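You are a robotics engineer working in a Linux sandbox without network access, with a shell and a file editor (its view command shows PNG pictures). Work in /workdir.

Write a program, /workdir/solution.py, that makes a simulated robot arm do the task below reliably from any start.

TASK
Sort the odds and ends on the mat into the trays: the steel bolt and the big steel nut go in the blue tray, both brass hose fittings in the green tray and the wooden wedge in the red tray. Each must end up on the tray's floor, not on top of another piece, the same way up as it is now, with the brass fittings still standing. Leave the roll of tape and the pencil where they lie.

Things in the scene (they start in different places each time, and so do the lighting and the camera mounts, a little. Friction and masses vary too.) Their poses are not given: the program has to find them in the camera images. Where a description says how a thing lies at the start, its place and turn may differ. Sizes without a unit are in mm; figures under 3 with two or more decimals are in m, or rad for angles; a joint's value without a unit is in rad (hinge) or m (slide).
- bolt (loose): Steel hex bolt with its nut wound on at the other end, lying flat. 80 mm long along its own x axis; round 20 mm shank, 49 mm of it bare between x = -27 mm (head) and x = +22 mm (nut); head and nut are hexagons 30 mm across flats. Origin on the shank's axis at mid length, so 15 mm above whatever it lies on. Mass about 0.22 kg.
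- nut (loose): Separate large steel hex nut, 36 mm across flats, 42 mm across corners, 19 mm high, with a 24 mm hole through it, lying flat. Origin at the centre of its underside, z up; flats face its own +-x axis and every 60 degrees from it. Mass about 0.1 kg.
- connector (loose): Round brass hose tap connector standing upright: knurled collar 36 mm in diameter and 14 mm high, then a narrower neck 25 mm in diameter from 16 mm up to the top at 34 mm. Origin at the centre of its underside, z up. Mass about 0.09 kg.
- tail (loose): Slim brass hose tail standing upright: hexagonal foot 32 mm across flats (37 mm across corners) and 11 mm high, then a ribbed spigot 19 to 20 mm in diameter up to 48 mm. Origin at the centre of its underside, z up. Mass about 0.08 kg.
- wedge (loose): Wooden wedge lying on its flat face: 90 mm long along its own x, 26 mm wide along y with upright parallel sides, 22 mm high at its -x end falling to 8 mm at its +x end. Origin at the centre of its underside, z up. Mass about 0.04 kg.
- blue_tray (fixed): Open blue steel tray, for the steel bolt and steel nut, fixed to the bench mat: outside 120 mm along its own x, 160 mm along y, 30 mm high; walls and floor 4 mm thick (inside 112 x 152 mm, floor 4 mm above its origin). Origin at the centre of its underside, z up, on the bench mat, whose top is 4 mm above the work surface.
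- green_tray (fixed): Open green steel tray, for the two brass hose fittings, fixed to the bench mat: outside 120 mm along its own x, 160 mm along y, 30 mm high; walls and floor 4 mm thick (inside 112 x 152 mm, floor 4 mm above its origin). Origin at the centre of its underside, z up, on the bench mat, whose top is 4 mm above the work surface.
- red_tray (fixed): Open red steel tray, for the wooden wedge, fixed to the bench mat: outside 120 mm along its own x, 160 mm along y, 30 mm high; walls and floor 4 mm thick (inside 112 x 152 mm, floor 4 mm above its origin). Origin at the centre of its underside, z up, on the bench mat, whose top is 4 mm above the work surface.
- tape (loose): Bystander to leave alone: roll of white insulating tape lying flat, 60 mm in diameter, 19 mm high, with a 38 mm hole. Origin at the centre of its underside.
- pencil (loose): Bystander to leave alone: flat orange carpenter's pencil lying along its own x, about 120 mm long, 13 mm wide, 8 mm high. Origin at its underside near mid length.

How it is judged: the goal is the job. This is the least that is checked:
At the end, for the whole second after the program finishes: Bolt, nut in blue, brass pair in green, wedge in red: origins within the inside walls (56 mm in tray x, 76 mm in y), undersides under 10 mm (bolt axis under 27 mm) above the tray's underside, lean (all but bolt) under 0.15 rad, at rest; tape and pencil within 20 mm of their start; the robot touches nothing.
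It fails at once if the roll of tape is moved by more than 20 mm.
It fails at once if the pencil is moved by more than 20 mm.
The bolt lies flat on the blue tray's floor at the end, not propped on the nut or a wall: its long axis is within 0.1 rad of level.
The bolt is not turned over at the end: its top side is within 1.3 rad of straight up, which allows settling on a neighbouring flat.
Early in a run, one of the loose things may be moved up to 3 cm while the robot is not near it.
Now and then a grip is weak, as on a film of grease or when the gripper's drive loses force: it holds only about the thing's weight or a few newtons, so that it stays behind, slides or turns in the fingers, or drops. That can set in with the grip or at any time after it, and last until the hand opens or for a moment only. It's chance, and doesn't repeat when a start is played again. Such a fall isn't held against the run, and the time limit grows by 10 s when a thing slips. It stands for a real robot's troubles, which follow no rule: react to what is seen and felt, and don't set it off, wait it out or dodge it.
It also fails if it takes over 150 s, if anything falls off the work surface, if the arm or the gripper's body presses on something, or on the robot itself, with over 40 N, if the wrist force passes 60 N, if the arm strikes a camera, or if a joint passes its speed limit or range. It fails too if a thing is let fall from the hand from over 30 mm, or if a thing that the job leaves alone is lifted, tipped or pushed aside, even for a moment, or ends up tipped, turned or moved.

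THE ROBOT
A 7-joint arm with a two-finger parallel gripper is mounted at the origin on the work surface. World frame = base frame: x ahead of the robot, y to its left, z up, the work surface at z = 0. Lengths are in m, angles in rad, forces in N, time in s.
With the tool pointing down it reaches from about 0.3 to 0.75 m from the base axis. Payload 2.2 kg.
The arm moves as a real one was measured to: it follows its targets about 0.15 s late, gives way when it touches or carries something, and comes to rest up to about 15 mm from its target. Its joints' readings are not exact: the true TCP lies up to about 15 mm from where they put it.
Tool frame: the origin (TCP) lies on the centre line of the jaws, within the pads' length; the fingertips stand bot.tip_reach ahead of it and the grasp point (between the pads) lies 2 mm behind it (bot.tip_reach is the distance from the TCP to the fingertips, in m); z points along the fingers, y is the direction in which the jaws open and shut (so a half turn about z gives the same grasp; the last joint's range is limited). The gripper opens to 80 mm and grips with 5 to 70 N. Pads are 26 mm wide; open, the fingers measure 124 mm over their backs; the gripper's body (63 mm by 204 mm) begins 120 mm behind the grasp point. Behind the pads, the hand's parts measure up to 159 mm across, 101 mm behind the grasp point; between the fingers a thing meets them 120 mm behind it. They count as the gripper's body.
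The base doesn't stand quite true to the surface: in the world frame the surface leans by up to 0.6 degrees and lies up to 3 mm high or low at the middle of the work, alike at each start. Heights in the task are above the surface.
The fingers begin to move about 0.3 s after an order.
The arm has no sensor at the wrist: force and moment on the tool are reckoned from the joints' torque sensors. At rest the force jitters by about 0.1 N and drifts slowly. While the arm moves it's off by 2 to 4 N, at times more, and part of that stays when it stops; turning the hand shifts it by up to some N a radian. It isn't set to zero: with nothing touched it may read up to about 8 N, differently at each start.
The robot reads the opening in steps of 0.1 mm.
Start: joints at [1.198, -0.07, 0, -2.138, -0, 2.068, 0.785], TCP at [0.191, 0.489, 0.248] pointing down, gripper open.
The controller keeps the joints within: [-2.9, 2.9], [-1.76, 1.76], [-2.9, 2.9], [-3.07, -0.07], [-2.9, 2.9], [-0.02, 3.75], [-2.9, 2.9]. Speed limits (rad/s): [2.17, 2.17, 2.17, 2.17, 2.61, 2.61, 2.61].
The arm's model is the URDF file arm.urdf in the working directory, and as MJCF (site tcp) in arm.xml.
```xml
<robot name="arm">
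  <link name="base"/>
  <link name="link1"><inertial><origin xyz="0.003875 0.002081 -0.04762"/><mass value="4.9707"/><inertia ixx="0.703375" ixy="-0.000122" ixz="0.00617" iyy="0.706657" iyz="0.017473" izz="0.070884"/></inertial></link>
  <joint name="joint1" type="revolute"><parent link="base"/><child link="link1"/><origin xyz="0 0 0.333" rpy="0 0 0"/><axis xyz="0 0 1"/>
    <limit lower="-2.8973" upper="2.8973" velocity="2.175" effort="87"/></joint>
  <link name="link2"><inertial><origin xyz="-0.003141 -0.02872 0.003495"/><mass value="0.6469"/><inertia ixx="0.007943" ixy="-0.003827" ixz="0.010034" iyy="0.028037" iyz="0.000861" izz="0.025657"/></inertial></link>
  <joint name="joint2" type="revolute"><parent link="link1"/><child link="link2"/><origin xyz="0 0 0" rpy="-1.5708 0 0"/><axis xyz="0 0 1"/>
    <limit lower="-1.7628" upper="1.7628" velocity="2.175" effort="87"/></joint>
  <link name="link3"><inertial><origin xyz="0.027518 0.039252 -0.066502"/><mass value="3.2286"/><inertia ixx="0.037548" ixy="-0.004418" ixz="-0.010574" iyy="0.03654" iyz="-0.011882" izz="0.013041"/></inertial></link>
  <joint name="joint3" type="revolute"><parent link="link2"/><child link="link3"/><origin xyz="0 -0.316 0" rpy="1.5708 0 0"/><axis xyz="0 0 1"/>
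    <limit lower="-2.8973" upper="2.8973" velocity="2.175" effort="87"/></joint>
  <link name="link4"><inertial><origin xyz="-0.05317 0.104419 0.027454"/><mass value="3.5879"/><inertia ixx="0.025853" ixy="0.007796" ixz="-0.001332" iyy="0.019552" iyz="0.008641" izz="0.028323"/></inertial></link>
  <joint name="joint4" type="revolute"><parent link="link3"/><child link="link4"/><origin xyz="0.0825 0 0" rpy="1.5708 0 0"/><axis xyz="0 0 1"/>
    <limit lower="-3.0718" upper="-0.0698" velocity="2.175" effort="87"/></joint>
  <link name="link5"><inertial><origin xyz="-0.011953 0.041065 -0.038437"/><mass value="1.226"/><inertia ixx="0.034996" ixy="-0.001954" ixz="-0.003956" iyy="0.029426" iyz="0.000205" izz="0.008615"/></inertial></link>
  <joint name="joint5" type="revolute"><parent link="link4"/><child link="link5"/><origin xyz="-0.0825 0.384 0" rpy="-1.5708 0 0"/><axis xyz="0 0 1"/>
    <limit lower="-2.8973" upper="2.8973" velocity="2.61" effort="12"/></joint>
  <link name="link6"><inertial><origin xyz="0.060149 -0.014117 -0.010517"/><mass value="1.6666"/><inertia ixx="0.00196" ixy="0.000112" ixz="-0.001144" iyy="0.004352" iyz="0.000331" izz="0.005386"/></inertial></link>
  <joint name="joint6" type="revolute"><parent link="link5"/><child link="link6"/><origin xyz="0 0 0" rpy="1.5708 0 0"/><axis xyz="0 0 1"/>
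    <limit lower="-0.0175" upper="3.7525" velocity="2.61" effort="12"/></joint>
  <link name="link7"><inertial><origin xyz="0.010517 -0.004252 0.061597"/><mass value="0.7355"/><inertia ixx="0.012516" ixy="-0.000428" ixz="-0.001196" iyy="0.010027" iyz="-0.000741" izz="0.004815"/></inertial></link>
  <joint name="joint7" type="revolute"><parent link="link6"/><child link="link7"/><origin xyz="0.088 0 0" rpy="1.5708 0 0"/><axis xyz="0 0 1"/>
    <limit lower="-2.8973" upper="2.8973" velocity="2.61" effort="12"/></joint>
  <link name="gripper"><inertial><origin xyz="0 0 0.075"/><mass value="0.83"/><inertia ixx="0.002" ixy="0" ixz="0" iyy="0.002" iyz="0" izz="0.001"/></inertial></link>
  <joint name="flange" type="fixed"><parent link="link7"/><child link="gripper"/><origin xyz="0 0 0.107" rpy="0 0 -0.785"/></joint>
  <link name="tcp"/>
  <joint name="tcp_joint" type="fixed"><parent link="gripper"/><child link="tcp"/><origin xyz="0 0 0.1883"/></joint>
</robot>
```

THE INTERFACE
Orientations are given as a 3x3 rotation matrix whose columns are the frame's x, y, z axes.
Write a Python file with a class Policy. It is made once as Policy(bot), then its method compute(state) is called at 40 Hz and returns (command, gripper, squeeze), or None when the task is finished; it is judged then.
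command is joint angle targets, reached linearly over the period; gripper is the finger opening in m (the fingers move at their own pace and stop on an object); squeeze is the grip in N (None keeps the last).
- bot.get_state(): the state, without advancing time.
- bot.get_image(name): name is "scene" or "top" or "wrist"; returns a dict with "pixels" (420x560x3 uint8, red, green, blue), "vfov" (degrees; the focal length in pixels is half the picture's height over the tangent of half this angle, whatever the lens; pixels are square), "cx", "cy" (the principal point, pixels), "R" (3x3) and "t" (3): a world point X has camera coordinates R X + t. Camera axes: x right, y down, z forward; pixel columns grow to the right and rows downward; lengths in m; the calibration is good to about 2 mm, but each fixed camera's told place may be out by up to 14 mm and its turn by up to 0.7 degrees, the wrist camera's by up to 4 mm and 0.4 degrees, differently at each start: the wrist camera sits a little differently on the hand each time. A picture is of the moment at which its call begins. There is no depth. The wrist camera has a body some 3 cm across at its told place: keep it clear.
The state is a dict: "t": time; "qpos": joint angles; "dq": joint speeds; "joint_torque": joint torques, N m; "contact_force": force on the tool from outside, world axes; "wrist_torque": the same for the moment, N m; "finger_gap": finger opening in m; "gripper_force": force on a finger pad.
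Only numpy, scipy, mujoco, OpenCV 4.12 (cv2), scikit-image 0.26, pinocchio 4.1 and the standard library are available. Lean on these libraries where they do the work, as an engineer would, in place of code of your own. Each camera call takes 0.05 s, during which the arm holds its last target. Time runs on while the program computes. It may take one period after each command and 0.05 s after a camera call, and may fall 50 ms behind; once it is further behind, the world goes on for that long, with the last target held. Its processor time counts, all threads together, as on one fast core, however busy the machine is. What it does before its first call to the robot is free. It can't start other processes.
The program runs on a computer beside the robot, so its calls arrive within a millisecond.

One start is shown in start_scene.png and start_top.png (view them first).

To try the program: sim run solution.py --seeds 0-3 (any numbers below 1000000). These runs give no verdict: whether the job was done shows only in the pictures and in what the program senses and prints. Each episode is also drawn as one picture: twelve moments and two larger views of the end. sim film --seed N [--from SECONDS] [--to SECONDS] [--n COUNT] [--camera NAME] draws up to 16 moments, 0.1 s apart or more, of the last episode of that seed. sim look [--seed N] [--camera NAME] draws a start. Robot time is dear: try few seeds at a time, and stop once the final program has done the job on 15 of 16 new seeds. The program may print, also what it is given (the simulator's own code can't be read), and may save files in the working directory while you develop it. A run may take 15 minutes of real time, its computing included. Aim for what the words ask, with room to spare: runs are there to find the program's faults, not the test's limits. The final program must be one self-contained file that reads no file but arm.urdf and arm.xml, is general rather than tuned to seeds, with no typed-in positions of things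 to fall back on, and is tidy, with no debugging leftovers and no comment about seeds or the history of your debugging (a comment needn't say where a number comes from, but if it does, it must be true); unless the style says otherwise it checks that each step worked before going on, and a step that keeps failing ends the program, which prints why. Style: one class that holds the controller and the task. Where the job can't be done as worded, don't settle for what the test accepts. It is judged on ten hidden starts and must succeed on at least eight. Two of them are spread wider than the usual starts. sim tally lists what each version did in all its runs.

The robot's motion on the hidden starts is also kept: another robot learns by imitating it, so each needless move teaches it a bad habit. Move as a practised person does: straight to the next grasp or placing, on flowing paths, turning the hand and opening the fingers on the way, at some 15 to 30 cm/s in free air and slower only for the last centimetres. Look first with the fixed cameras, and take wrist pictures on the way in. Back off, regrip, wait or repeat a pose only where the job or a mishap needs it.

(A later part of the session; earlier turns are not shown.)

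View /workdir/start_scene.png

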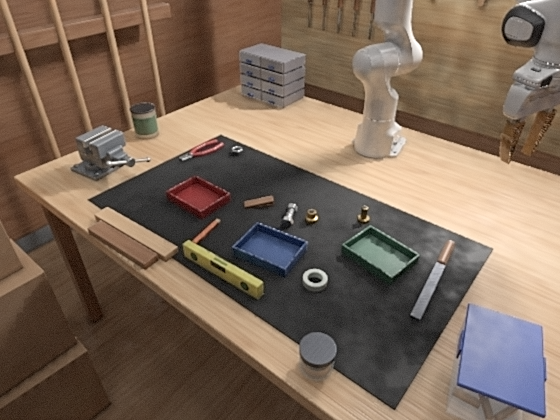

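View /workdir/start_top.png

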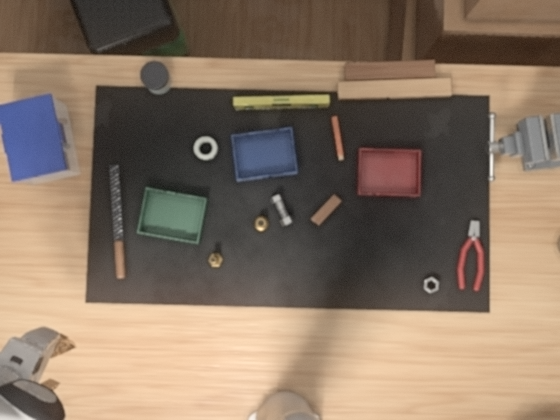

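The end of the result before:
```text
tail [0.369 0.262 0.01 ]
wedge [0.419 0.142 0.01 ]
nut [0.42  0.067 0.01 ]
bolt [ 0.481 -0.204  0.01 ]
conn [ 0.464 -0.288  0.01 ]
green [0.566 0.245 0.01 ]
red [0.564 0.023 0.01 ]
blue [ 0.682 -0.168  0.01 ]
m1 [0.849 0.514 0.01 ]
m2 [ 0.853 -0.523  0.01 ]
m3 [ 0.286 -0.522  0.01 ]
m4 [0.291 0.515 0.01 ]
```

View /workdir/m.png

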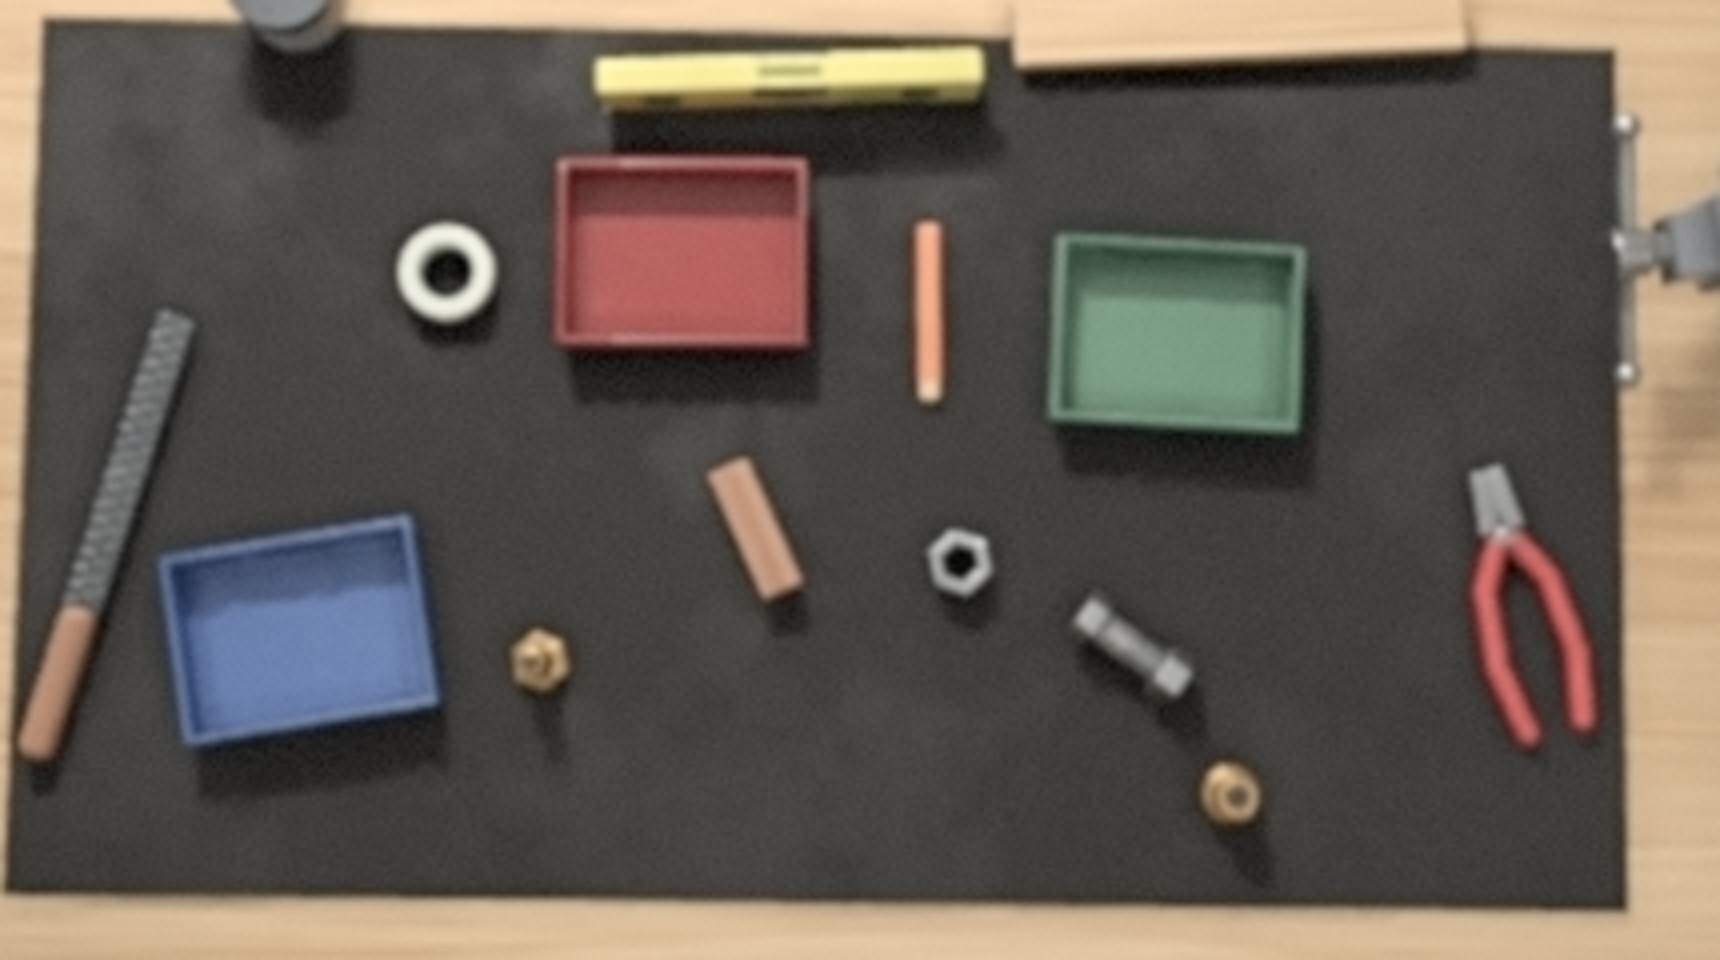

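```bash
cd /workdir; cat > dev/probe1.py <<'E'
import numpy as np, pickle, mujoco, time
from scipy.spatial.transform import Rotation as Ro
def down(y): c,s=np.cos(y),np.sin(y); return np.array([[c,s,0],[s,-c,0],[0,0,-1.]])
class Policy:
    def __init__(s,bot):
        s.bot=bot; s.m=mujoco.MjModel.from_xml_path('arm.xml'); s.d=mujoco.MjData(s.m)
        s.st=bot.get_state(); s.q=s.st['qpos'].copy(); s.log=[]; s.pics=[]; s.gap=.08; s.g=s.run()
        s.p,R=s.fk(s.q); s.yaw=np.arctan2(R[1,0],R[0,0])
    def fk(s,q):
        s.d.qpos[:]=q; mujoco.mj_kinematics(s.m,s.d); return s.d.site_xpos[0].copy(), s.d.site_xmat[0].reshape(3,3).copy()
    def ik(s,p,R,q):
        q=q.copy(); J=np.zeros((6,7))
        for _ in range(4):
            p0,R0=s.fk(q); mujoco.mj_comPos(s.m,s.d); mujoco.mj_jacSite(s.m,s.d,J[:3],J[3:],0)
            e=np.r_[p-p0,Ro.from_matrix(R@R0.T).as_rotvec()]; i=[0,1,3,4,5,6]
            q[i]+=np.linalg.solve(J[:,i],e)
        return q
    def move(s,p,yaw,T,stop=None):
        p0,y0=s.p,s.yaw; n=int(T*40)
        for i in range(1,n+1):
            u=i/n; u=u**3*(10-15*u+6*u*u) if stop is None else u
            s.p=p0+(np.array(p)-p0)*u; s.yaw=y0+(yaw-y0)*u; s.q=s.ik(s.p,down(s.yaw),s.q); yield
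            if stop and stop(): return
    def wait(s,T):
        for i in range(int(T*40)): yield
    def pic(s,tag,n='wrist'):
        st=s.bot.get_state(); s.pics.append((tag,n,st,s.bot.get_image(n)))
    def run(s):
        s.pic('start','top'); s.pic('start','scene'); s.pic('start')
        for n,x,y,yaw in [('tail',.369,.262,.6),('wedge',.419,.142,-.45),('nut',.42,.067,.2),('bolt',.481,-.204,-.6),('conn',.464,-.288,-.5)]:
            yield from s.move([x,y,.16],yaw,1.3); yield from s.wait(.5); s.pic(n)
            yield from s.move([x,y,.085],yaw,.7); yield from s.wait(.5); s.pic(n)
        s.pic('mid','top'); s.pic('mid','scene')
        yield from s.move([.56,.023,.16],0,1.8); yield from s.wait(.5); s.pic('red')
        for g in (.06,.04,.02,0):
            s.gap=g; yield from s.wait(.8); s.pic('gap')
        yield from s.move([.36,-.08,.06],0,1.5); yield from s.wait(.5); f0=s.st['contact_force'][2]
        yield from s.move([.36,-.08,-.01],0,3.,lambda:s.st['contact_force'][2]-f0>9); yield from s.wait(.5); s.pic('touch'); s.pic('touch','scene')
        yield from s.move([.36,-.08,.1],0,1.)
        pickle.dump((s.log,s.pics),open('data/p1.pkl','wb'))
    def compute(s,st):
        s.st=st
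        try: next(s.g)
        except StopIteration: return None
        s.log.append((st,s.q.copy(),s.p.copy(),s.fk(st['qpos'])[0],s.gap))
        return s.q,s.gap,20
E
sim run dev/probe1.py --seeds 0; python -c "
import pickle,cv2,numpy as np
log,pics=pickle.load(open('data/p1.pkl','rb'))
w=[p[3]['pixels'][:,:,::-1] for p in pics if p[1]=='wrist'][1:]
print(len(w))
cv2.imwrite('m.png',np.vstack([np.hstack(w[i:i+4]) for i in range(0,16,4)]))
np.set_printoptions(precision=1,suppress=True,linewidth=200)
for st,q,p,pm,g in log[::6]: print(round(st['t'],2),p*1e3,(pm-p)*1e3,(st['qpos']-q)*1e3,st['contact_force'],g,round(st['finger_gap'],4),round(st['gripper_force'],1))
"
```

View /workdir/m.png

```text
seed 0: ran (28.2 s)
  peaks (forces smoothed over 0.04 s; joint_speed as a share of its limit): {'wrist_N': 10.64, 'joint_speed': 0.43}
seed 0 drawn, picture: /workdir/pics/film_3_0.png
1 run
16
0.0 [190.7 487.7 247. ] [-0.  0.  0.] [ 0.   2.   0.   2.9  0.  -3.4 -0. ] [ 1.5  1.7 -2.7] 0.08 0.0805 0.0
0.3 [194.3 483.3 245.3] [-3.6  4.2  1.3] [ 9.4  8.8 -0.  14.5  0.  -9.  -2.4] [ 1.4  1.4 -2.5] 0.08 0.0805 0.0
0.45 [209.2 464.4 238. ] [-17.4  20.1   6. ] [ 46.7  36.1  -0.3  59.3   0.  -32.3 -11.4] [ 0.3  1.8 -2.2] 0.08 0.0805 0.0
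0.6 [237.  429.1 224.4] [-31.8  39.9  11. ] [ 97.7  74.3  -5.7 119.5   0.  -72.6 -23.4] [ 0.3  2.9 -3.6] 0.08 0.08 0.0
0.75 [273.4 383.  206.6] [-38.5  52.7  14.8] [ 141.3   87.7  -16.2  146.8    0.  -101.7  -30.2] [ 1.9  3.6 -3.6] 0.08 0.08 0.0
0.9 [311.2 335.2 188.2] [-38.5  53.1  15.9] [ 160.8   65.7  -26.1  126.7    0.  -109.1  -28.6] [ 3.5  2.1 -3.7] 0.08 0.08 0.0
1.05 [342.6 295.4 172.9] [-32.8  41.7  13. ] [144.6  30.3 -30.6  80.5   0.  -95.6 -23. ] [ 4.9  0.4 -4. ] 0.08 0.08 0.0
1.2 [362.  270.9 163.4] [-21.7  23.3   6.8] [ 99.    9.8 -30.7  39.9   0.  -68.4 -18.9] [ 6.4 -0.3 -4.1] 0.08 0.08 0.0
1.35 [368.7 262.4 160.2] [-9.4  4.   1.8] [ 47.8   2.9 -30.7  15.8   0.  -42.3 -17.5] [ 6.1 -2.3 -3. ] 0.08 0.08 0.0
1.5 [369. 262. 160.] [-2.7 -4.9 -0.4] [ 19.1   2.5 -26.6   7.4   0.  -28.2 -17.4] [ 6.3 -0.7 -3.6] 0.08 0.08 0.0
1.65 [369. 262. 160.] [-3.3 -3.1 -0.4] [ 16.1   2.5 -19.    6.8   0.  -25.2 -14.6] [ 6.5  0.4 -3.5] 0.08 0.08 0.0
1.8 [369. 262. 160.] [-3.9 -2.  -0.4] [ 16.1   2.5 -16.    6.8   0.  -24.8 -12.5] [ 6.5  0.  -3.7] 0.08 0.08 0.0
1.95 [369. 262. 160.] [-3.8 -2.2 -0.3] [ 15.6   2.5 -16.    6.9   0.  -24.8 -12.5] [ 6.7  0.2 -3.7] 0.08 0.08 0.0
2.15 [369.  262.  152.2] [-3.8 -2.3  7.4] [ 15.5 -11.4 -16.   14.8   0.  -46.6 -12.5] [ 6.6  0.3 -3.8] 0.08 0.08 0.0
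2.3 [369.  262.  127.5] [-4.5 -2.8 28.6] [  15.5  -57.5  -16.    28.3    0.  -104.4  -12.5] [ 6.   0.8 -2.2] 0.08 0.08 0.0
2.45 [369.  262.   99.4] [-6.7 -4.5 37.2] [  15.5  -90.3  -16.    19.1    0.  -127.5  -12.5] [ 5.7  0.  -2.4] 0.08 0.08 0.0
2.6 [369.  262.   85.8] [-8.1 -5.7 19.9] [ 15.5 -59.6 -16.    0.2   0.  -81.7 -12.5] [ 6.2 -0.6 -4.2] 0.08 0.08 0.0
2.75 [369. 262.  85.] [-6.7 -5.  -0.8] [ 15.5  -6.1 -16.   -3.6   0.  -26.6 -12.5] [ 5.8 -0.8 -4.9] 0.08 0.08 0.0
2.9 [369. 262.  85.] [-5.3 -4.  -4.2] [ 15.5   4.6 -16.   -2.9   0.  -12.9 -12.5] [ 6.  -0.9 -3.7] 0.08 0.08 0.0
3.05 [369. 262.  85.] [-3.7 -2.9 -3. ] [ 15.5   4.6 -16.    0.4   0.  -12.9 -12.5] [ 6.4 -0.5 -3.7] 0.08 0.08 0.0
3.2 [369. 262.  85.] [-3.7 -2.8 -3. ] [ 15.5   4.6 -16.    0.6   0.  -12.9 -12.6] [ 6.3 -0.7 -3.8] 0.08 0.08 0.0
3.4 [370.  259.6  86.5] [-4.6 -0.5 -4.4] [ 21.    9.6 -16.    1.8   0.   -9.1 -27.7] [ 6.3 -0.6 -3.8] 0.08 0.08 0.0
3.55 [374.2 249.6  92.8] [ -7.9   8.4 -10.6] [ 41.4  30.3 -16.    6.3   0.    7.3 -81.9] [ 5.6  0.2 -3.8] 0.08 0.08 0.0
3.7 [382.  230.9 104.5] [ -9.4  20.9 -19.7] [  66.6   61.2  -16.    11.5    0.    39.  -156.3] [ 5.6  0.  -4.7] 0.08 0.08 0.0
3.85 [392.2 206.3 119.8] [ -6.2  31.1 -25.5] [  82.9   81.5  -16.    11.4    0.    75.2 -220.4] [ 6.4 -1.8 -3.4] 0.08 0.08 0.0
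4.0 [402.8 180.9 135.7] [ -4.5  32.3 -26. ] [  84.6   78.3  -16.     3.6    0.    83.8 -249.2] [ 7.  -2.2 -3.1] 0.08 0.08 0.0
4.15 [411.6 159.8 148.9] [ -3.1  26.2 -21.7] [  71.9   56.3  -16.    -8.5    0.    76.9 -231.8] [ 8.6 -4.6 -2.9] 0.08 0.08 0.0
4.3 [417.  146.7 157.1] [ -1.1  16.  -14.8] [  49.3   31.4  -16.   -15.1    0.    61.1 -173.7] [ 9.4 -7.6 -3.9] 0.08 0.08 0.0
4.45 [418.9 142.2 159.9] [ 1.8  5.9 -8.2] [ 25.9  15.2 -16.  -12.4   0.   42.6 -97.6] [ 8.5 -9.  -3.8] 0.08 0.08 0.0
4.6 [419. 142. 160.] [ 3.2  0.9 -5.4] [ 14.2  10.4 -16.   -8.6   0.   32.2 -42.2] [ 8.4 -9.4 -2.9] 0.08 0.08 0.0
4.75 [419. 142. 160.] [ 2.7  1.  -5.5] [ 13.9  10.4 -15.2  -8.4   0.   30.4 -21.3] [ 7.8 -9.4 -3. ] 0.08 0.08 0.0
4.9 [419. 142. 160.] [ 2.6  1.1 -5.5] [ 13.9  10.4 -14.7  -8.4   0.   30.2 -15.6] [ 7.9 -9.3 -3.3] 0.08 0.08 0.0
5.05 [419. 142. 160.] [ 2.6  1.1 -5.5] [ 13.9  10.4 -14.7  -8.4   0.   30.1 -14.2] [ 7.7 -9.4 -3.3] 0.08 0.08 0.0
5.25 [419.  142.  152.2] [2.6 1.1 2.3] [ 13.9  -3.8 -14.7  -0.3   0.    7.8 -13.8] [ 7.6 -9.6 -3.3] 0.08 0.08 0.0
5.4 [419.  142.  127.5] [ 1.   0.6 25.4] [ 13.9 -52.4 -14.7  19.2   0.  -63.9 -13.7] [ 8.4 -9.2 -2. ] 0.08 0.08 0.0
5.55 [419.  142.   99.4] [-6.9 -2.1 37.2] [  13.9  -93.1  -14.7   17.9    0.  -124.5  -13.4] [ 8.1 -9.4 -1.8] 0.08 0.08 0.0
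5.7 [419.  142.   85.8] [-9.7 -3.3 20.8] [ 13.9 -64.4 -14.7  -0.1   0.  -85.8 -13.4] [  7.9 -10.1  -4.5] 0.08 0.08 0.0
5.85 [419. 142.  85.] [-8.4 -3.  -0.7] [ 13.9  -7.4 -14.7  -4.1   0.  -28.6 -13.4] [ 8.4 -8.6 -5. ] 0.08 0.08 0.0
6.0 [419. 142.  85.] [-6.7 -2.5 -4.6] [ 13.9   5.2 -14.7  -3.    0.  -14.  -13.4] [ 8.5 -9.1 -3.6] 0.08 0.08 0.0
6.15 [419. 142.  85.] [-4.6 -1.8 -3.2] [ 13.9   5.2 -14.7   0.9   0.  -14.  -13.4] [ 8.6 -8.9 -4.1] 0.08 0.08 0.0
6.3 [419. 142.  85.] [-4.5 -1.8 -3.1] [ 13.9   5.2 -14.7   1.1   0.  -14.  -13.3] [ 8.3 -8.9 -4.1] 0.08 0.08 0.0
6.5 [419.  140.5  86.5] [-4.5 -0.3 -4.6] [ 17.   10.  -14.7   1.9   0.  -10.    2.6] [ 8.4 -8.8 -4. ] 0.08 0.08 0.0
6.65 [419.1 134.2  92.8] [ -4.4   5.9 -10.8] [ 30.2  30.3 -14.7   5.2   0.    7.2  70.7] [ 8.2 -8.8 -4.2] 0.08 0.08 0.0
6.8 [419.3 122.5 104.5] [ -1.7  14.6 -19.9] [ 47.4  62.  -14.7  10.1   0.   39.9 164.3] [ 7.2 -7.7 -4.7] 0.08 0.08 0.0
6.95 [419.5 107.2 119.8] [  4.6  20.6 -25.9] [ 56.7  85.1 -14.7  11.9   0.   76.8 230.2] [ 7.8 -7.5 -3.4] 0.08 0.08 0.0
7.1 [419.7  91.3 135.7] [  7.1  21.1 -26.4] [ 57.1  86.7 -14.7   9.6   0.   84.5 253.9] [ 7.9 -6.3 -3.5] 0.08 0.08 0.0
7.25 [419.9  78.1 148.9] [  7.4  17.6 -21.6] [ 49.8  69.8 -14.7   4.6   0.   74.7 230.1] [ 9.2 -6.1 -4.4] 0.08 0.08 0.0
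7.4 [420.   69.9 157.1] [  6.5  11.5 -14.6] [ 36.8  45.8 -14.7   0.1   0.   57.1 166.9] [ 8.7 -5.8 -3.1] 0.08 0.08 0.0
7.55 [420.   67.1 159.9] [ 5.4  5.2 -7.9] [ 22.9  24.8 -14.7  -1.8   0.   38.8  89.2] [ 9.  -4.  -2.9] 0.08 0.08 0.0
7.7 [420.  67. 160.] [ 4.6  2.1 -4.7] [ 16.1  15.1 -14.7  -1.8   0.   28.6  37.5] [ 9.1 -3.3 -3.4] 0.08 0.08 0.0
7.85 [420.  67. 160.] [ 4.2  2.2 -4.7] [ 15.9  14.8 -14.2  -1.8   0.   27.2  22.7] [ 9.3 -2.8 -3.7] 0.08 0.08 0.0
8.0 [420.  67. 160.] [ 4.1  2.3 -4.7] [ 15.9  14.8 -13.9  -1.8   0.   27.   19.1] [ 9.3 -2.7 -3.7] 0.08 0.08 0.0
8.15 [420.  67. 160.] [ 4.1  2.3 -4.7] [ 15.9  14.7 -13.9  -1.8   0.   26.9  18.1] [ 9.4 -2.6 -3.6] 0.08 0.08 0.0
8.35 [420.   67.  152.2] [4.1 2.3 3.1] [ 15.9   0.  -13.9   6.5   0.    3.9  17.8] [ 9.3 -2.8 -3.5] 0.08 0.08 0.0
8.5 [420.   67.  127.5] [ 1.4  1.9 25.4] [ 15.9 -50.7 -13.9  24.5   0.  -70.5  17.8] [10.3 -2.6 -2.3] 0.08 0.08 0.0
8.65 [420.   67.   99.4] [-6.9  0.5 37.2] [  15.9  -95.9  -13.9   19.8    0.  -128.7   17.8] [ 8.  -3.7 -1.9] 0.08 0.08 0.0
8.8 [420.   67.   85.8] [-9.9 -0.2 21.3] [ 15.9 -68.8 -13.9  -0.4   0.  -87.3  17.8] [ 8.  -3.6 -3.8] 0.08 0.08 0.0
8.95 [420.  67.  85.] [-8.7 -0.2 -0. ] [ 15.9  -9.8 -13.9  -4.9   0.  -27.8  17.8] [ 7.3 -3.9 -4.1] 0.08 0.08 0.0
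9.1 [420.  67.  85.] [-6.9  0.1 -4.3] [ 15.9   4.6 -13.9  -3.6   0.  -12.2  17.8] [ 6.8 -4.3 -3.1] 0.08 0.08 0.0
9.25 [420.  67.  85.] [-4.7  0.4 -2.9] [ 15.9   4.6 -13.9   0.3   0.  -12.2  17.8] [ 7.1 -4.3 -2.7] 0.08 0.08 0.0
9.4 [420.  67.  85.] [-4.6  0.5 -2.8] [ 16.    4.6 -13.9   0.5   0.  -12.2  17.7] [ 7.2 -4.4 -2.9] 0.08 0.08 0.0
9.6 [421.2  61.7  86.5] [-5.8  5.8 -4.3] [ 28.8   7.4 -13.9  -1.3   0.   -7.5  14.8] [ 7.  -4.4 -2.8] 0.08 0.08 0.0
9.75 [426.3  38.9  92.8] [ -9.9  25.7 -10.2] [ 76.1  16.9 -13.9 -11.1   0.   12.8   2. ] [ 6.8 -3.7 -3.2] 0.08 0.08 0.0
9.9 [435.8  -3.3 104.5] [-11.9  49.8 -18.5] [130.2  23.8 -13.9 -33.7   0.   51.4 -24. ] [ 7.2 -2.8 -2.5] 0.08 0.08 0.0
10.05 [448.3 -58.7 119.8] [-10.  64. -24.] [159.1   9.  -17.7 -73.3   0.   96.1 -64.9] [ 7.6 -2.7 -3.5] 0.08 0.08 0.0
10.2 [ 461.2 -116.2  135.7] [ -9.9  63.  -23. ] [ 153.2  -26.2  -24.7 -111.7    0.   110.5 -105.1] [ 8.1 -6.6 -4.1] 0.08 0.08 0.0
10.35 [ 472.  -163.9  148.9] [-11.3  50.7 -14. ] [ 118.8  -66.7  -26.4 -133.1    0.   102.2 -119.3] [ 8.1 -8.8 -2.2] 0.08 0.08 0.0
10.5 [ 478.6 -193.3  157.1] [-10.6  30.7  -4.3] [  75.3  -77.   -26.4 -118.5    0.    82.9 -103.4] [ 7.9 -9.4 -2. ] 0.08 0.08 0.0
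10.65 [ 480.9 -203.5  159.9] [-6.2  9.3 -0.4] [ 38.2 -49.1 -26.4 -72.1   0.   59.6 -67.6] [  8.5 -11.5  -1.8] 0.08 0.08 0.0
10.8 [ 481. -204.  160.] [-1.5 -1.6 -0.9] [ 19.  -18.4 -22.8 -33.1   0.   41.5 -35.3] [  7.8 -11.   -2.1] 0.08 0.08 0.0
10.95 [ 481. -204.  160.] [ 0.4 -0.2 -2.2] [ 17.3  -8.8 -17.3 -23.1   0.   34.8 -18.6] [  7.7 -10.1  -2.7] 0.08 0.08 0.0
11.1 [ 481. -204.  160.] [ 0.6  0.8 -2.1] [ 17.3  -8.7 -15.3 -22.3   0.   32.7 -13.4] [  7.6 -10.6  -2.7] 0.08 0.08 0.0
11.25 [ 481. -204.  160.] [ 0.5  0.6 -2.1] [ 16.8  -8.8 -15.3 -22.1   0.   32.3 -12.8] [  7.4 -10.6  -2.9] 0.08 0.08 0.0
11.45 [ 481.  -204.   152.2] [0.5 0.6 5.7] [ 16.7 -20.8 -15.3 -14.8   0.   12.8 -12.6] [  7.3 -10.4  -2.9] 0.08 0.08 0.0
11.6 [ 481.  -204.   127.5] [-0.5  0.9 27.7] [ 16.7 -57.3 -15.3   5.1   0.  -48.9 -12.5] [  7.6 -10.5  -1.2] 0.08 0.08 0.0
11.75 [ 481.  -204.    99.4] [-6.5  3.3 36.8] [  16.6  -78.6  -15.3   12.     0.  -103.   -12.5] [  8.  -11.   -1.9] 0.08 0.08 0.0
11.9 [ 481.  -204.    85.8] [-8.6  3.9 18.7] [ 16.5 -47.2 -15.3   0.8   0.  -71.2 -12.5] [  8.9 -10.7  -4.3] 0.08 0.08 0.0
12.05 [ 481. -204.   85.] [-7.3  3.2 -2.3] [ 16.5  -0.9 -15.3  -1.8   0.  -24.3 -12.5] [  7.9 -11.   -5.5] 0.08 0.08 0.0
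12.2 [ 481. -204.   85.] [-5.5  2.4 -4.6] [ 16.5   6.1 -15.3  -0.6   0.  -14.  -12.4] [  8.2 -10.6  -3.9] 0.08 0.08 0.0
12.35 [ 481. -204.   85.] [-4.   1.8 -3.5] [ 16.5   6.1 -15.3   2.3   0.  -14.  -12.4] [  7.7 -10.2  -3.6] 0.08 0.08 0.0
12.5 [ 481. -204.   85.] [-4.   1.8 -3.5] [ 16.5   6.1 -15.3   2.4   0.  -14.  -12.3] [  7.7 -10.2  -3.5] 0.08 0.08 0.0
12.7 [ 480.7 -205.7   86.5] [-3.7  3.4 -4.9] [ 19.6   8.3 -15.3   0.6   0.  -10.   -7.2] [  7.7 -10.   -3.8] 0.08 0.08 0.0
12.85 [ 479.2 -212.7   92.8] [ -2.    9.5 -10.8] [ 31.5  17.2 -15.3  -6.3   0.    6.8  14.6] [ 7.7 -9.7 -3.7] 0.08 0.08 0.0
13.0 [ 476.6 -225.8  104.5] [  2.5  16.2 -18.8] [ 46.3  30.2 -15.3 -16.    0.   38.3  53.8] [  8.3 -10.   -3.7] 0.08 0.08 0.0
13.15 [ 473.1 -243.   119.8] [  8.   18.9 -24.1] [ 54.8  35.5 -15.3 -29.8   0.   76.5  80.3] [  8.7 -10.   -3.7] 0.08 0.08 0.0
13.3 [ 469.5 -260.8  135.7] [  9.   18.1 -24.3] [ 53.7  29.5 -15.3 -39.5   0.   88.   86.4] [  7.5 -11.5  -3.8] 0.08 0.08 0.0
13.45 [ 466.5 -275.6  148.9] [  7.8  14.1 -19.8] [ 45.7  17.9 -15.3 -40.9   0.   80.5  77.1] [ 6.3 -9.6 -2.7] 0.08 0.08 0.0
13.6 [ 464.7 -284.7  157.1] [  5.9   8.  -13.4] [ 33.9   8.9 -15.3 -33.3   0.   64.1  57.4] [  7.7 -10.6  -2.4] 0.08 0.08 0.0
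13.75 [ 464.  -287.9  159.9] [ 4.2  1.5 -7.6] [ 22.2   5.7 -15.3 -20.    0.   45.7  35. ] [  8.5 -10.7  -3.1] 0.08 0.08 0.0
13.9 [ 464. -288.  160.] [ 3.4 -1.4 -4.9] [ 16.8   5.7 -15.3 -11.3   0.   34.3  21.3] [ 8.1 -9.8 -2.9] 0.08 0.08 0.0
14.05 [ 464. -288.  160.] [ 3.3 -0.9 -4.8] [ 16.8   5.7 -14.5 -10.6   0.   31.8  18.7] [ 7.9 -9.4 -3.1] 0.08 0.08 0.0
14.2 [ 464. -288.  160.] [ 3.3 -0.6 -4.9] [ 16.8   5.7 -14.1 -10.6   0.   31.5  18.2] [ 8.1 -9.5 -3.1] 0.08 0.08 0.0
14.35 [ 464. -288.  160.] [ 3.3 -0.6 -4.8] [ 16.8   5.6 -14.1 -10.6   0.   31.4  18. ] [ 8.  -9.6 -3. ] 0.08 0.08 0.0
14.55 [ 464.  -288.   152.2] [ 3.3 -0.6  2.9] [ 16.8  -5.8 -14.1  -3.4   0.   12.7  18. ] [ 7.9 -9.6 -3. ] 0.08 0.08 0.0
14.7 [ 464.  -288.   127.5] [ 2.   0.2 25.9] [ 16.8 -44.5 -14.1  13.5   0.  -46.6  17.9] [ 8.5 -9.9 -1.9] 0.08 0.08 0.0
14.85 [ 464.  -288.    99.4] [-5.3  4.6 36.8] [ 16.8 -73.7 -14.1  13.1   0.  -99.8  18. ] [  8.  -10.   -1.9] 0.08 0.08 0.0
15.0 [ 464.  -288.    85.8] [-7.6  5.9 19.1] [ 16.8 -46.2 -14.1  -0.4   0.  -68.7  17.9] [ 7.3 -9.6 -4.1] 0.08 0.08 0.0
15.15 [ 464. -288.   85.] [-6.4  4.9 -2.4] [ 16.8  -1.2 -14.1  -3.    0.  -22.7  17.9] [  6.7 -10.4  -4.4] 0.08 0.08 0.0
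15.3 [ 464. -288.   85.] [-4.7  3.9 -4.7] [ 16.8   5.5 -14.1  -1.5   0.  -12.8  17.9] [  7.4 -10.6  -2.7] 0.08 0.08 0.0
15.45 [ 464. -288.   85.] [-3.1  2.9 -3.3] [ 16.8   5.5 -14.1   1.8   0.  -12.8  17.9] [  7.3 -10.5  -3. ] 0.08 0.08 0.0
15.6 [ 464. -288.   85.] [-3.1  2.9 -3.3] [ 16.8   5.5 -14.1   1.9   0.  -12.8  17.9] [  7.  -10.8  -3.1] 0.08 0.08 0.0
15.9 [ 464.8 -285.5   85.6] [-3.8  0.4 -3.9] [ 12.2   8.2 -14.1   4.    0.  -12.2  17.3] [  7.2 -10.6  -3.2] 0.08 0.08 0.0
16.05 [ 468.2 -274.3   88.3] [-6.7 -9.8 -6.6] [ -8.8  20.3 -12.   13.1   0.   -9.2  14.3] [  6.8 -11.   -3.2] 0.08 0.08 0.0
16.2 [ 475.4 -251.1   93.9] [ -9.  -25.7 -11.5] [-49.7  42.2   0.1  28.9   0.   -1.7   7.7] [  7.1 -11.6  -3.7] 0.08 0.08 0.0
16.35 [ 486.2 -216.2  102.3] [ -8.2 -41.  -15.8] [-86.6  61.6  10.5  40.8   0.   12.3  -3.7] [  6.2 -11.4  -2.6] 0.08 0.08 0.0
16.5 [ 499.7 -172.5  112.9] [ -6.9 -50.4 -18.7] [-111.3   65.    17.7   32.2    0.    34.3  -15.9] [ 9.  -9.4 -4. ] 0.08 0.08 0.0
16.65 [ 514.5 -124.4  124.5] [ -6.6 -53.3 -19.3] [-123.3   52.1   22.7    9.3    0.    51.7  -17. ] [ 8.  -8.  -3.7] 0.08 0.08 0.0
16.8 [529.1 -77.2 135.8] [ -7.4 -50.2 -18. ] [-121.1   28.9   25.3  -19.5    0.    61.9  -12.9] [ 9.1 -7.9 -3.9] 0.08 0.08 0.0
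16.95 [541.8 -36.  145.8] [ -8.8 -42.  -16.1] [-105.7    3.3   25.9  -48.8    0.    70.5   -6.8] [ 8.3 -7.9 -3.8] 0.08 0.08 0.0
17.1 [551.4  -4.8 153.3] [ -7.2 -30.5 -12.4] [-82.8 -11.5  25.9 -58.    0.   68.7  -2. ] [ 8.9 -5.5 -2.5] 0.08 0.08 0.0
17.25 [557.3  14.3 157.9] [ -5.4 -17.3  -6.8] [-57.8 -21.3  25.9 -55.    0.   58.4  -0.2] [ 7.9 -5.5 -3.2] 0.08 0.08 0.0
17.4 [559.7  22.1 159.8] [-3.6 -5.4 -1.6] [-36.1 -25.1  25.9 -45.1   0.   45.4  -1. ] [ 8.3 -6.  -3. ] 0.08 0.08 0.0
17.55 [560.  23. 160.] [-1.7  1.2  0.2] [-23.  -20.6  24.6 -33.6   0.   36.7  -1.2] [ 7.9 -6.8 -3.9] 0.08 0.08 0.0
17.7 [560.  23. 160.] [-0.9  0.9 -0.8] [-20.7 -15.3  21.7 -28.5   0.   34.4  -1.2] [ 7.5 -6.9 -4.3] 0.08 0.08 0.0
17.85 [560.  23. 160.] [-0.7 -0.  -1.3] [-20.7 -13.5  20.1 -27.2   0.   33.8  -1.2] [ 7.2 -6.4 -4.4] 0.08 0.08 0.0
18.0 [560.  23. 160.] [-0.6  0.1 -1.1] [-20.5 -13.5  20.1 -26.7   0.   33.2  -1.2] [ 7.4 -6.3 -3.9] 0.08 0.08 0.0
18.2 [560.  23. 160.] [-0.6  0.1 -1.1] [-20.4 -13.5  20.1 -26.6   0.   33.   -1.2] [ 7.4 -6.3 -4. ] 0.06 0.08 0.0
18.35 [560.  23. 160.] [-0.6  0.1 -1.1] [-20.4 -13.5  20.1 -26.6   0.   33.   -1.2] [ 7.4 -6.4 -4.1] 0.06 0.08 0.0
18.5 [560.  23. 160.] [-0.6  0.1 -1.1] [-20.4 -13.5  20.1 -26.6   0.   33.   -1.2] [ 7.4 -6.6 -3.9] 0.06 0.0738 0.0
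18.65 [560.  23. 160.] [-0.6  0.1 -1.1] [-20.4 -13.5  20.1 -26.6   0.   33.   -1.2] [ 7.5 -6.3 -4.1] 0.06 0.0615 0.0
18.8 [560.  23. 160.] [-0.6  0.1 -1.1] [-20.4 -13.5  20.1 -26.6   0.   33.   -1.2] [ 7.4 -6.5 -4.2] 0.06 0.06 0.0
19.0 [560.  23. 160.] [-0.6  0.1 -1.1] [-20.4 -13.5  20.1 -26.6   0.   33.   -1.2] [ 7.4 -6.6 -4. ] 0.04 0.06 0.0
19.15 [560.  23. 160.] [-0.6  0.1 -1.1] [-20.4 -13.5  20.1 -26.6   0.   33.   -1.2] [ 7.6 -6.4 -4. ] 0.04 0.06 0.0
19.3 [560.  23. 160.] [-0.6  0.1 -1.1] [-20.4 -13.5  20.1 -26.6   0.   33.   -1.2] [ 7.3 -6.4 -3.9] 0.04 0.0578 0.0
19.45 [560.  23. 160.] [-0.6  0.1 -1.1] [-20.4 -13.5  20.1 -26.6   0.   33.   -1.2] [ 7.3 -6.4 -3.9] 0.04 0.0443 0.0
19.6 [560.  23. 160.] [-0.6  0.1 -1.1] [-20.5 -13.5  20.1 -26.6   0.   33.   -1.2] [ 7.5 -6.4 -3.9] 0.04 0.0401 0.0
19.75 [560.  23. 160.] [-0.6  0.1 -1.1] [-20.4 -13.5  20.1 -26.6   0.   33.   -1.2] [ 7.5 -6.5 -4.1] 0.02 0.04 0.0
19.95 [560.  23. 160.] [-0.6  0.1 -1.1] [-20.4 -13.5  20.1 -26.6   0.   33.   -1.2] [ 7.4 -6.4 -3.9] 0.02 0.04 0.0
20.1 [560.  23. 160.] [-0.6  0.1 -1.1] [-20.4 -13.5  20.1 -26.6   0.   33.   -1.2] [ 7.4 -6.4 -3.9] 0.02 0.04 0.0
20.25 [560.  23. 160.] [-0.6  0.1 -1.1] [-20.4 -13.5  20.1 -26.6   0.   33.   -1.2] [ 7.5 -6.3 -4. ] 0.02 0.0292 0.0
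20.4 [560.  23. 160.] [-0.6  0.1 -1.1] [-20.4 -13.5  20.1 -26.6   0.   33.   -1.2] [ 7.4 -6.4 -4. ] 0.02 0.0205 0.0
20.55 [560.  23. 160.] [-0.6  0.1 -1.1] [-20.4 -13.5  20.1 -26.6   0.   33.   -1.2] [ 7.4 -6.4 -4. ] 0.02 0.02 0.0
20.75 [560.  23. 160.] [-0.6  0.1 -1.1] [-20.4 -13.5  20.1 -26.6   0.   33.   -1.2] [ 7.6 -6.4 -3.9] 0 0.02 0.0
20.9 [560.  23. 160.] [-0.6  0.1 -1.1] [-20.4 -13.5  20.1 -26.6   0.   33.   -1.2] [ 7.6 -6.4 -4. ] 0 0.02 0.0
21.05 [560.  23. 160.] [-0.6  0.1 -1.1] [-20.4 -13.5  20.1 -26.6   0.   33.   -1.2] [ 7.5 -6.4 -3.9] 0 0.0138 0.0
21.2 [560.  23. 160.] [-0.6  0.1 -1.1] [-20.4 -13.5  20.1 -26.6   0.   33.   -1.2] [ 7.5 -6.3 -4. ] 0 0.0015 0.0
21.35 [560.  23. 160.] [-0.6  0.1 -1.1] [-20.4 -13.5  20.1 -26.6   0.   33.   -1.2] [ 7.5 -6.5 -4. ] 0 0.0005 0.0
21.55 [559.8  22.9 159.9] [-0.4  0.2 -1. ] [-20.2 -13.   20.1 -25.6   0.   32.5  -1. ] [ 7.4 -6.2 -4. ] 0 0.0005 0.0
21.7 [554.7  20.3 157.3] [4.6 2.8 1.5] [-15.9  -2.5  20.1  -4.1   0.   21.2   3.4] [ 7.5 -6.3 -4. ] 0 0.0005 0.0
21.85 [539.3  12.3 149.6] [18.3  9.4  7.8] [ -2.3  28.4  17.8  56.7   0.  -13.1  17. ] [ 8.7 -5.6 -2.7] 0 0.0005 0.0
22.0 [513.   -1.2 136.5] [32.2 16.9 10.2] [ 22.7  76.7   8.1 134.2   0.  -67.6  41.1] [ 8.9 -4.9 -2.9] 0 0.0005 0.0
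22.15 [478.6 -18.9 119.3] [41.5 21.6 10.9] [  46.4  114.4   -1.7  192.     0.  -117.6   60.6] [ 9.4 -4.7 -3.7] 0 0.0005 0.0
22.3 [441.4 -38.1 100.7] [45.3 21.8 12.1] [  59.6  122.    -6.8  206.4    0.  -136.1   72.2] [ 9.5 -5.1 -3.3] 0 0.0005 0.0
22.45 [407.  -55.8  83.5] [40.4 19.7 10.8] [  64.9  107.2   -9.2  183.3    0.  -131.8   77.1] [ 8.9 -5.1 -3.2] 0 0.0005 0.0
22.6 [380.7 -69.3  70.4] [29.2 15.9  6.6] [  59.8   82.7   -9.7  138.2    0.  -109.3   72.1] [ 7.8 -5.9 -4. ] 0 0.0005 0.0
22.75 [365.3 -77.3  62.7] [15.5 10.5  1.2] [ 43.7  58.1  -9.7  86.9   0.  -76.4  55.4] [ 8.5 -5.6 -4.7] 0 0.0005 0.0
22.9 [360.2 -79.9  60.1] [ 3.3  5.  -3.6] [ 23.8  38.6  -9.7  43.    0.  -43.7  33.7] [ 8.1 -4.8 -3.4] 0 0.0005 0.0
23.05 [360. -80.  60.] [-2.3  2.3 -5.3] [ 13.3  27.1  -9.7  20.1   0.  -24.6  20.9] [ 8.1 -6.1 -2.9] 0 0.0005 0.0
23.2 [360. -80.  60.] [-1.9  2.1 -4.6] [ 13.   23.3  -9.7  17.2   0.  -20.9  19.1] [ 8.2 -5.8 -2.9] 0 0.0005 0.0
23.35 [360. -80.  60.] [-1.7  2.  -4.4] [ 13.   23.   -9.7  17.1   0.  -20.3  18.8] [ 8.4 -5.5 -3. ] 0 0.0005 0.0
23.5 [360.  -80.   59.4] [-1.7  2.  -3.9] [ 13.   21.   -9.7  17.3   0.  -22.4  18.7] [ 8.4 -5.6 -3. ] 0 0.0005 0.0
23.65 [360.  -80.   55.9] [-1.7  2.  -0.4] [ 13.    9.2  -9.7  17.7   0.  -34.3  18.7] [ 8.3 -5.9 -2.8] 0 0.0005 0.0
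23.8 [360.  -80.   52.4] [-2.4  2.2  2.1] [ 13.   -2.7  -9.7  13.8   0.  -40.3  18.7] [ 8.3 -5.8 -2.8] 0 0.0005 0.0
23.95 [360.  -80.   48.9] [-3.6  2.5  4.2] [ 13.  -14.7  -9.7   7.6   0.  -43.2  18.7] [ 8.4 -5.6 -3.3] 0 0.0005 0.0
24.1 [360.  -80.   45.4] [-4.3  2.6  6.1] [ 13.  -25.2  -9.7   2.5   0.  -45.4  18.7] [ 8.6 -5.9 -3.4] 0 0.0005 0.0
24.25 [360.  -80.   41.9] [-4.6  2.7  6.7] [ 13.  -28.8  -9.7   0.2   0.  -45.6  18.7] [ 9.  -5.8 -3. ] 0 0.0005 0.0
24.4 [360.  -80.   38.4] [-4.6  2.6  6.5] [ 13.  -28.2  -9.7  -0.    0.  -44.9  18.7] [ 8.9 -6.4 -2.8] 0 0.0005 0.0
24.55 [360.  -80.   34.9] [-4.6  2.6  6.2] [ 13.  -27.4  -9.7  -0.    0.  -44.3  18.7] [ 8.4 -5.7 -2.9] 0 0.0005 0.0
24.7 [360.  -80.   31.4] [-4.6  2.5  6.2] [ 13.  -27.5  -9.7  -0.2   0.  -44.3  18.7] [ 7.8 -5.3 -2.7] 0 0.0005 0.0
24.85 [360.  -80.   27.9] [-4.6  2.5  6.3] [ 13.  -28.1  -9.7  -0.5   0.  -44.5  18.7] [ 7.7 -5.4 -2.7] 0 0.0005 0.0
25.0 [360.  -80.   24.4] [-4.6  2.5  6.4] [ 13.  -28.6  -9.7  -1.    0.  -44.5  18.7] [ 7.9 -5.5 -2.8] 0 0.0005 0.0
25.15 [360.  -80.   20.9] [-4.7  2.4  6.4] [ 13.  -29.   -9.7  -1.6   0.  -44.3  18.7] [ 8.1 -5.4 -3.3] 0 0.0005 0.0
25.3 [360. -80.  18.] [-4.6  2.4  6.3] [ 13.  -29.   -9.7  -2.1   0.  -42.8  18.7] [ 5.2 -4.4  6.7] 0 0.0005 5.3
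25.45 [360. -80.  18.] [-4.6  2.4  6.3] [ 13.  -28.9  -9.7  -2.1   0.  -42.8  18.7] [ 5.  -4.4  6.9] 0 0.0005 5.1
25.6 [360. -80.  18.] [-4.6  2.4  6.3] [ 13.  -28.9  -9.7  -2.1   0.  -42.8  18.7] [ 4.9 -4.5  7. ] 0 0.0005 5.1
25.75 [360. -80.  18.] [-4.6  2.4  6.3] [ 13.  -28.9  -9.7  -2.1   0.  -42.8  18.7] [ 4.9 -4.5  7. ] 0 0.0005 5.1
26.0 [360.  -80.   19.3] [-4.6  2.4  5. ] [ 13.  -24.   -9.7  -1.9   0.  -38.2  18.7] [ 5.  -4.3  6.9] 0 0.0005 5.1
26.15 [360.  -80.   28.8] [-4.6  2.4 -4.5] [13.  10.8 -9.7 -0.4  0.  -4.8 18.7] [ 4.8 -4.5  7. ] 0 0.0005 5.1
26.3 [360.  -80.   47.6] [ -3.8   2.2 -22.5] [13.  75.5 -9.7 -0.5  0.  62.3 18.6] [ 6.5 -5.2 -3.1] 0 0.0005 0.6
26.45 [360.  -80.   70.4] [  3.2   0.8 -36.5] [ 13.  130.8  -9.7   0.5   0.  133.5  18.5] [ 7.7 -6.2 -4.5] 0 0.0005 0.0
26.6 [360.  -80.   89.2] [  8.2  -0.2 -34. ] [ 13.  125.8  -9.7   3.2   0.  132.2  18.4] [ 7.9 -6.6 -4.1] 0 0.0005 0.0
26.75 [360.  -80.   98.7] [  8.5  -0.  -19.2] [13.  74.1 -9.7  2.   0.  85.7 18.4] [ 8.9 -6.4 -3.1] 0 0.0005 0.0
```

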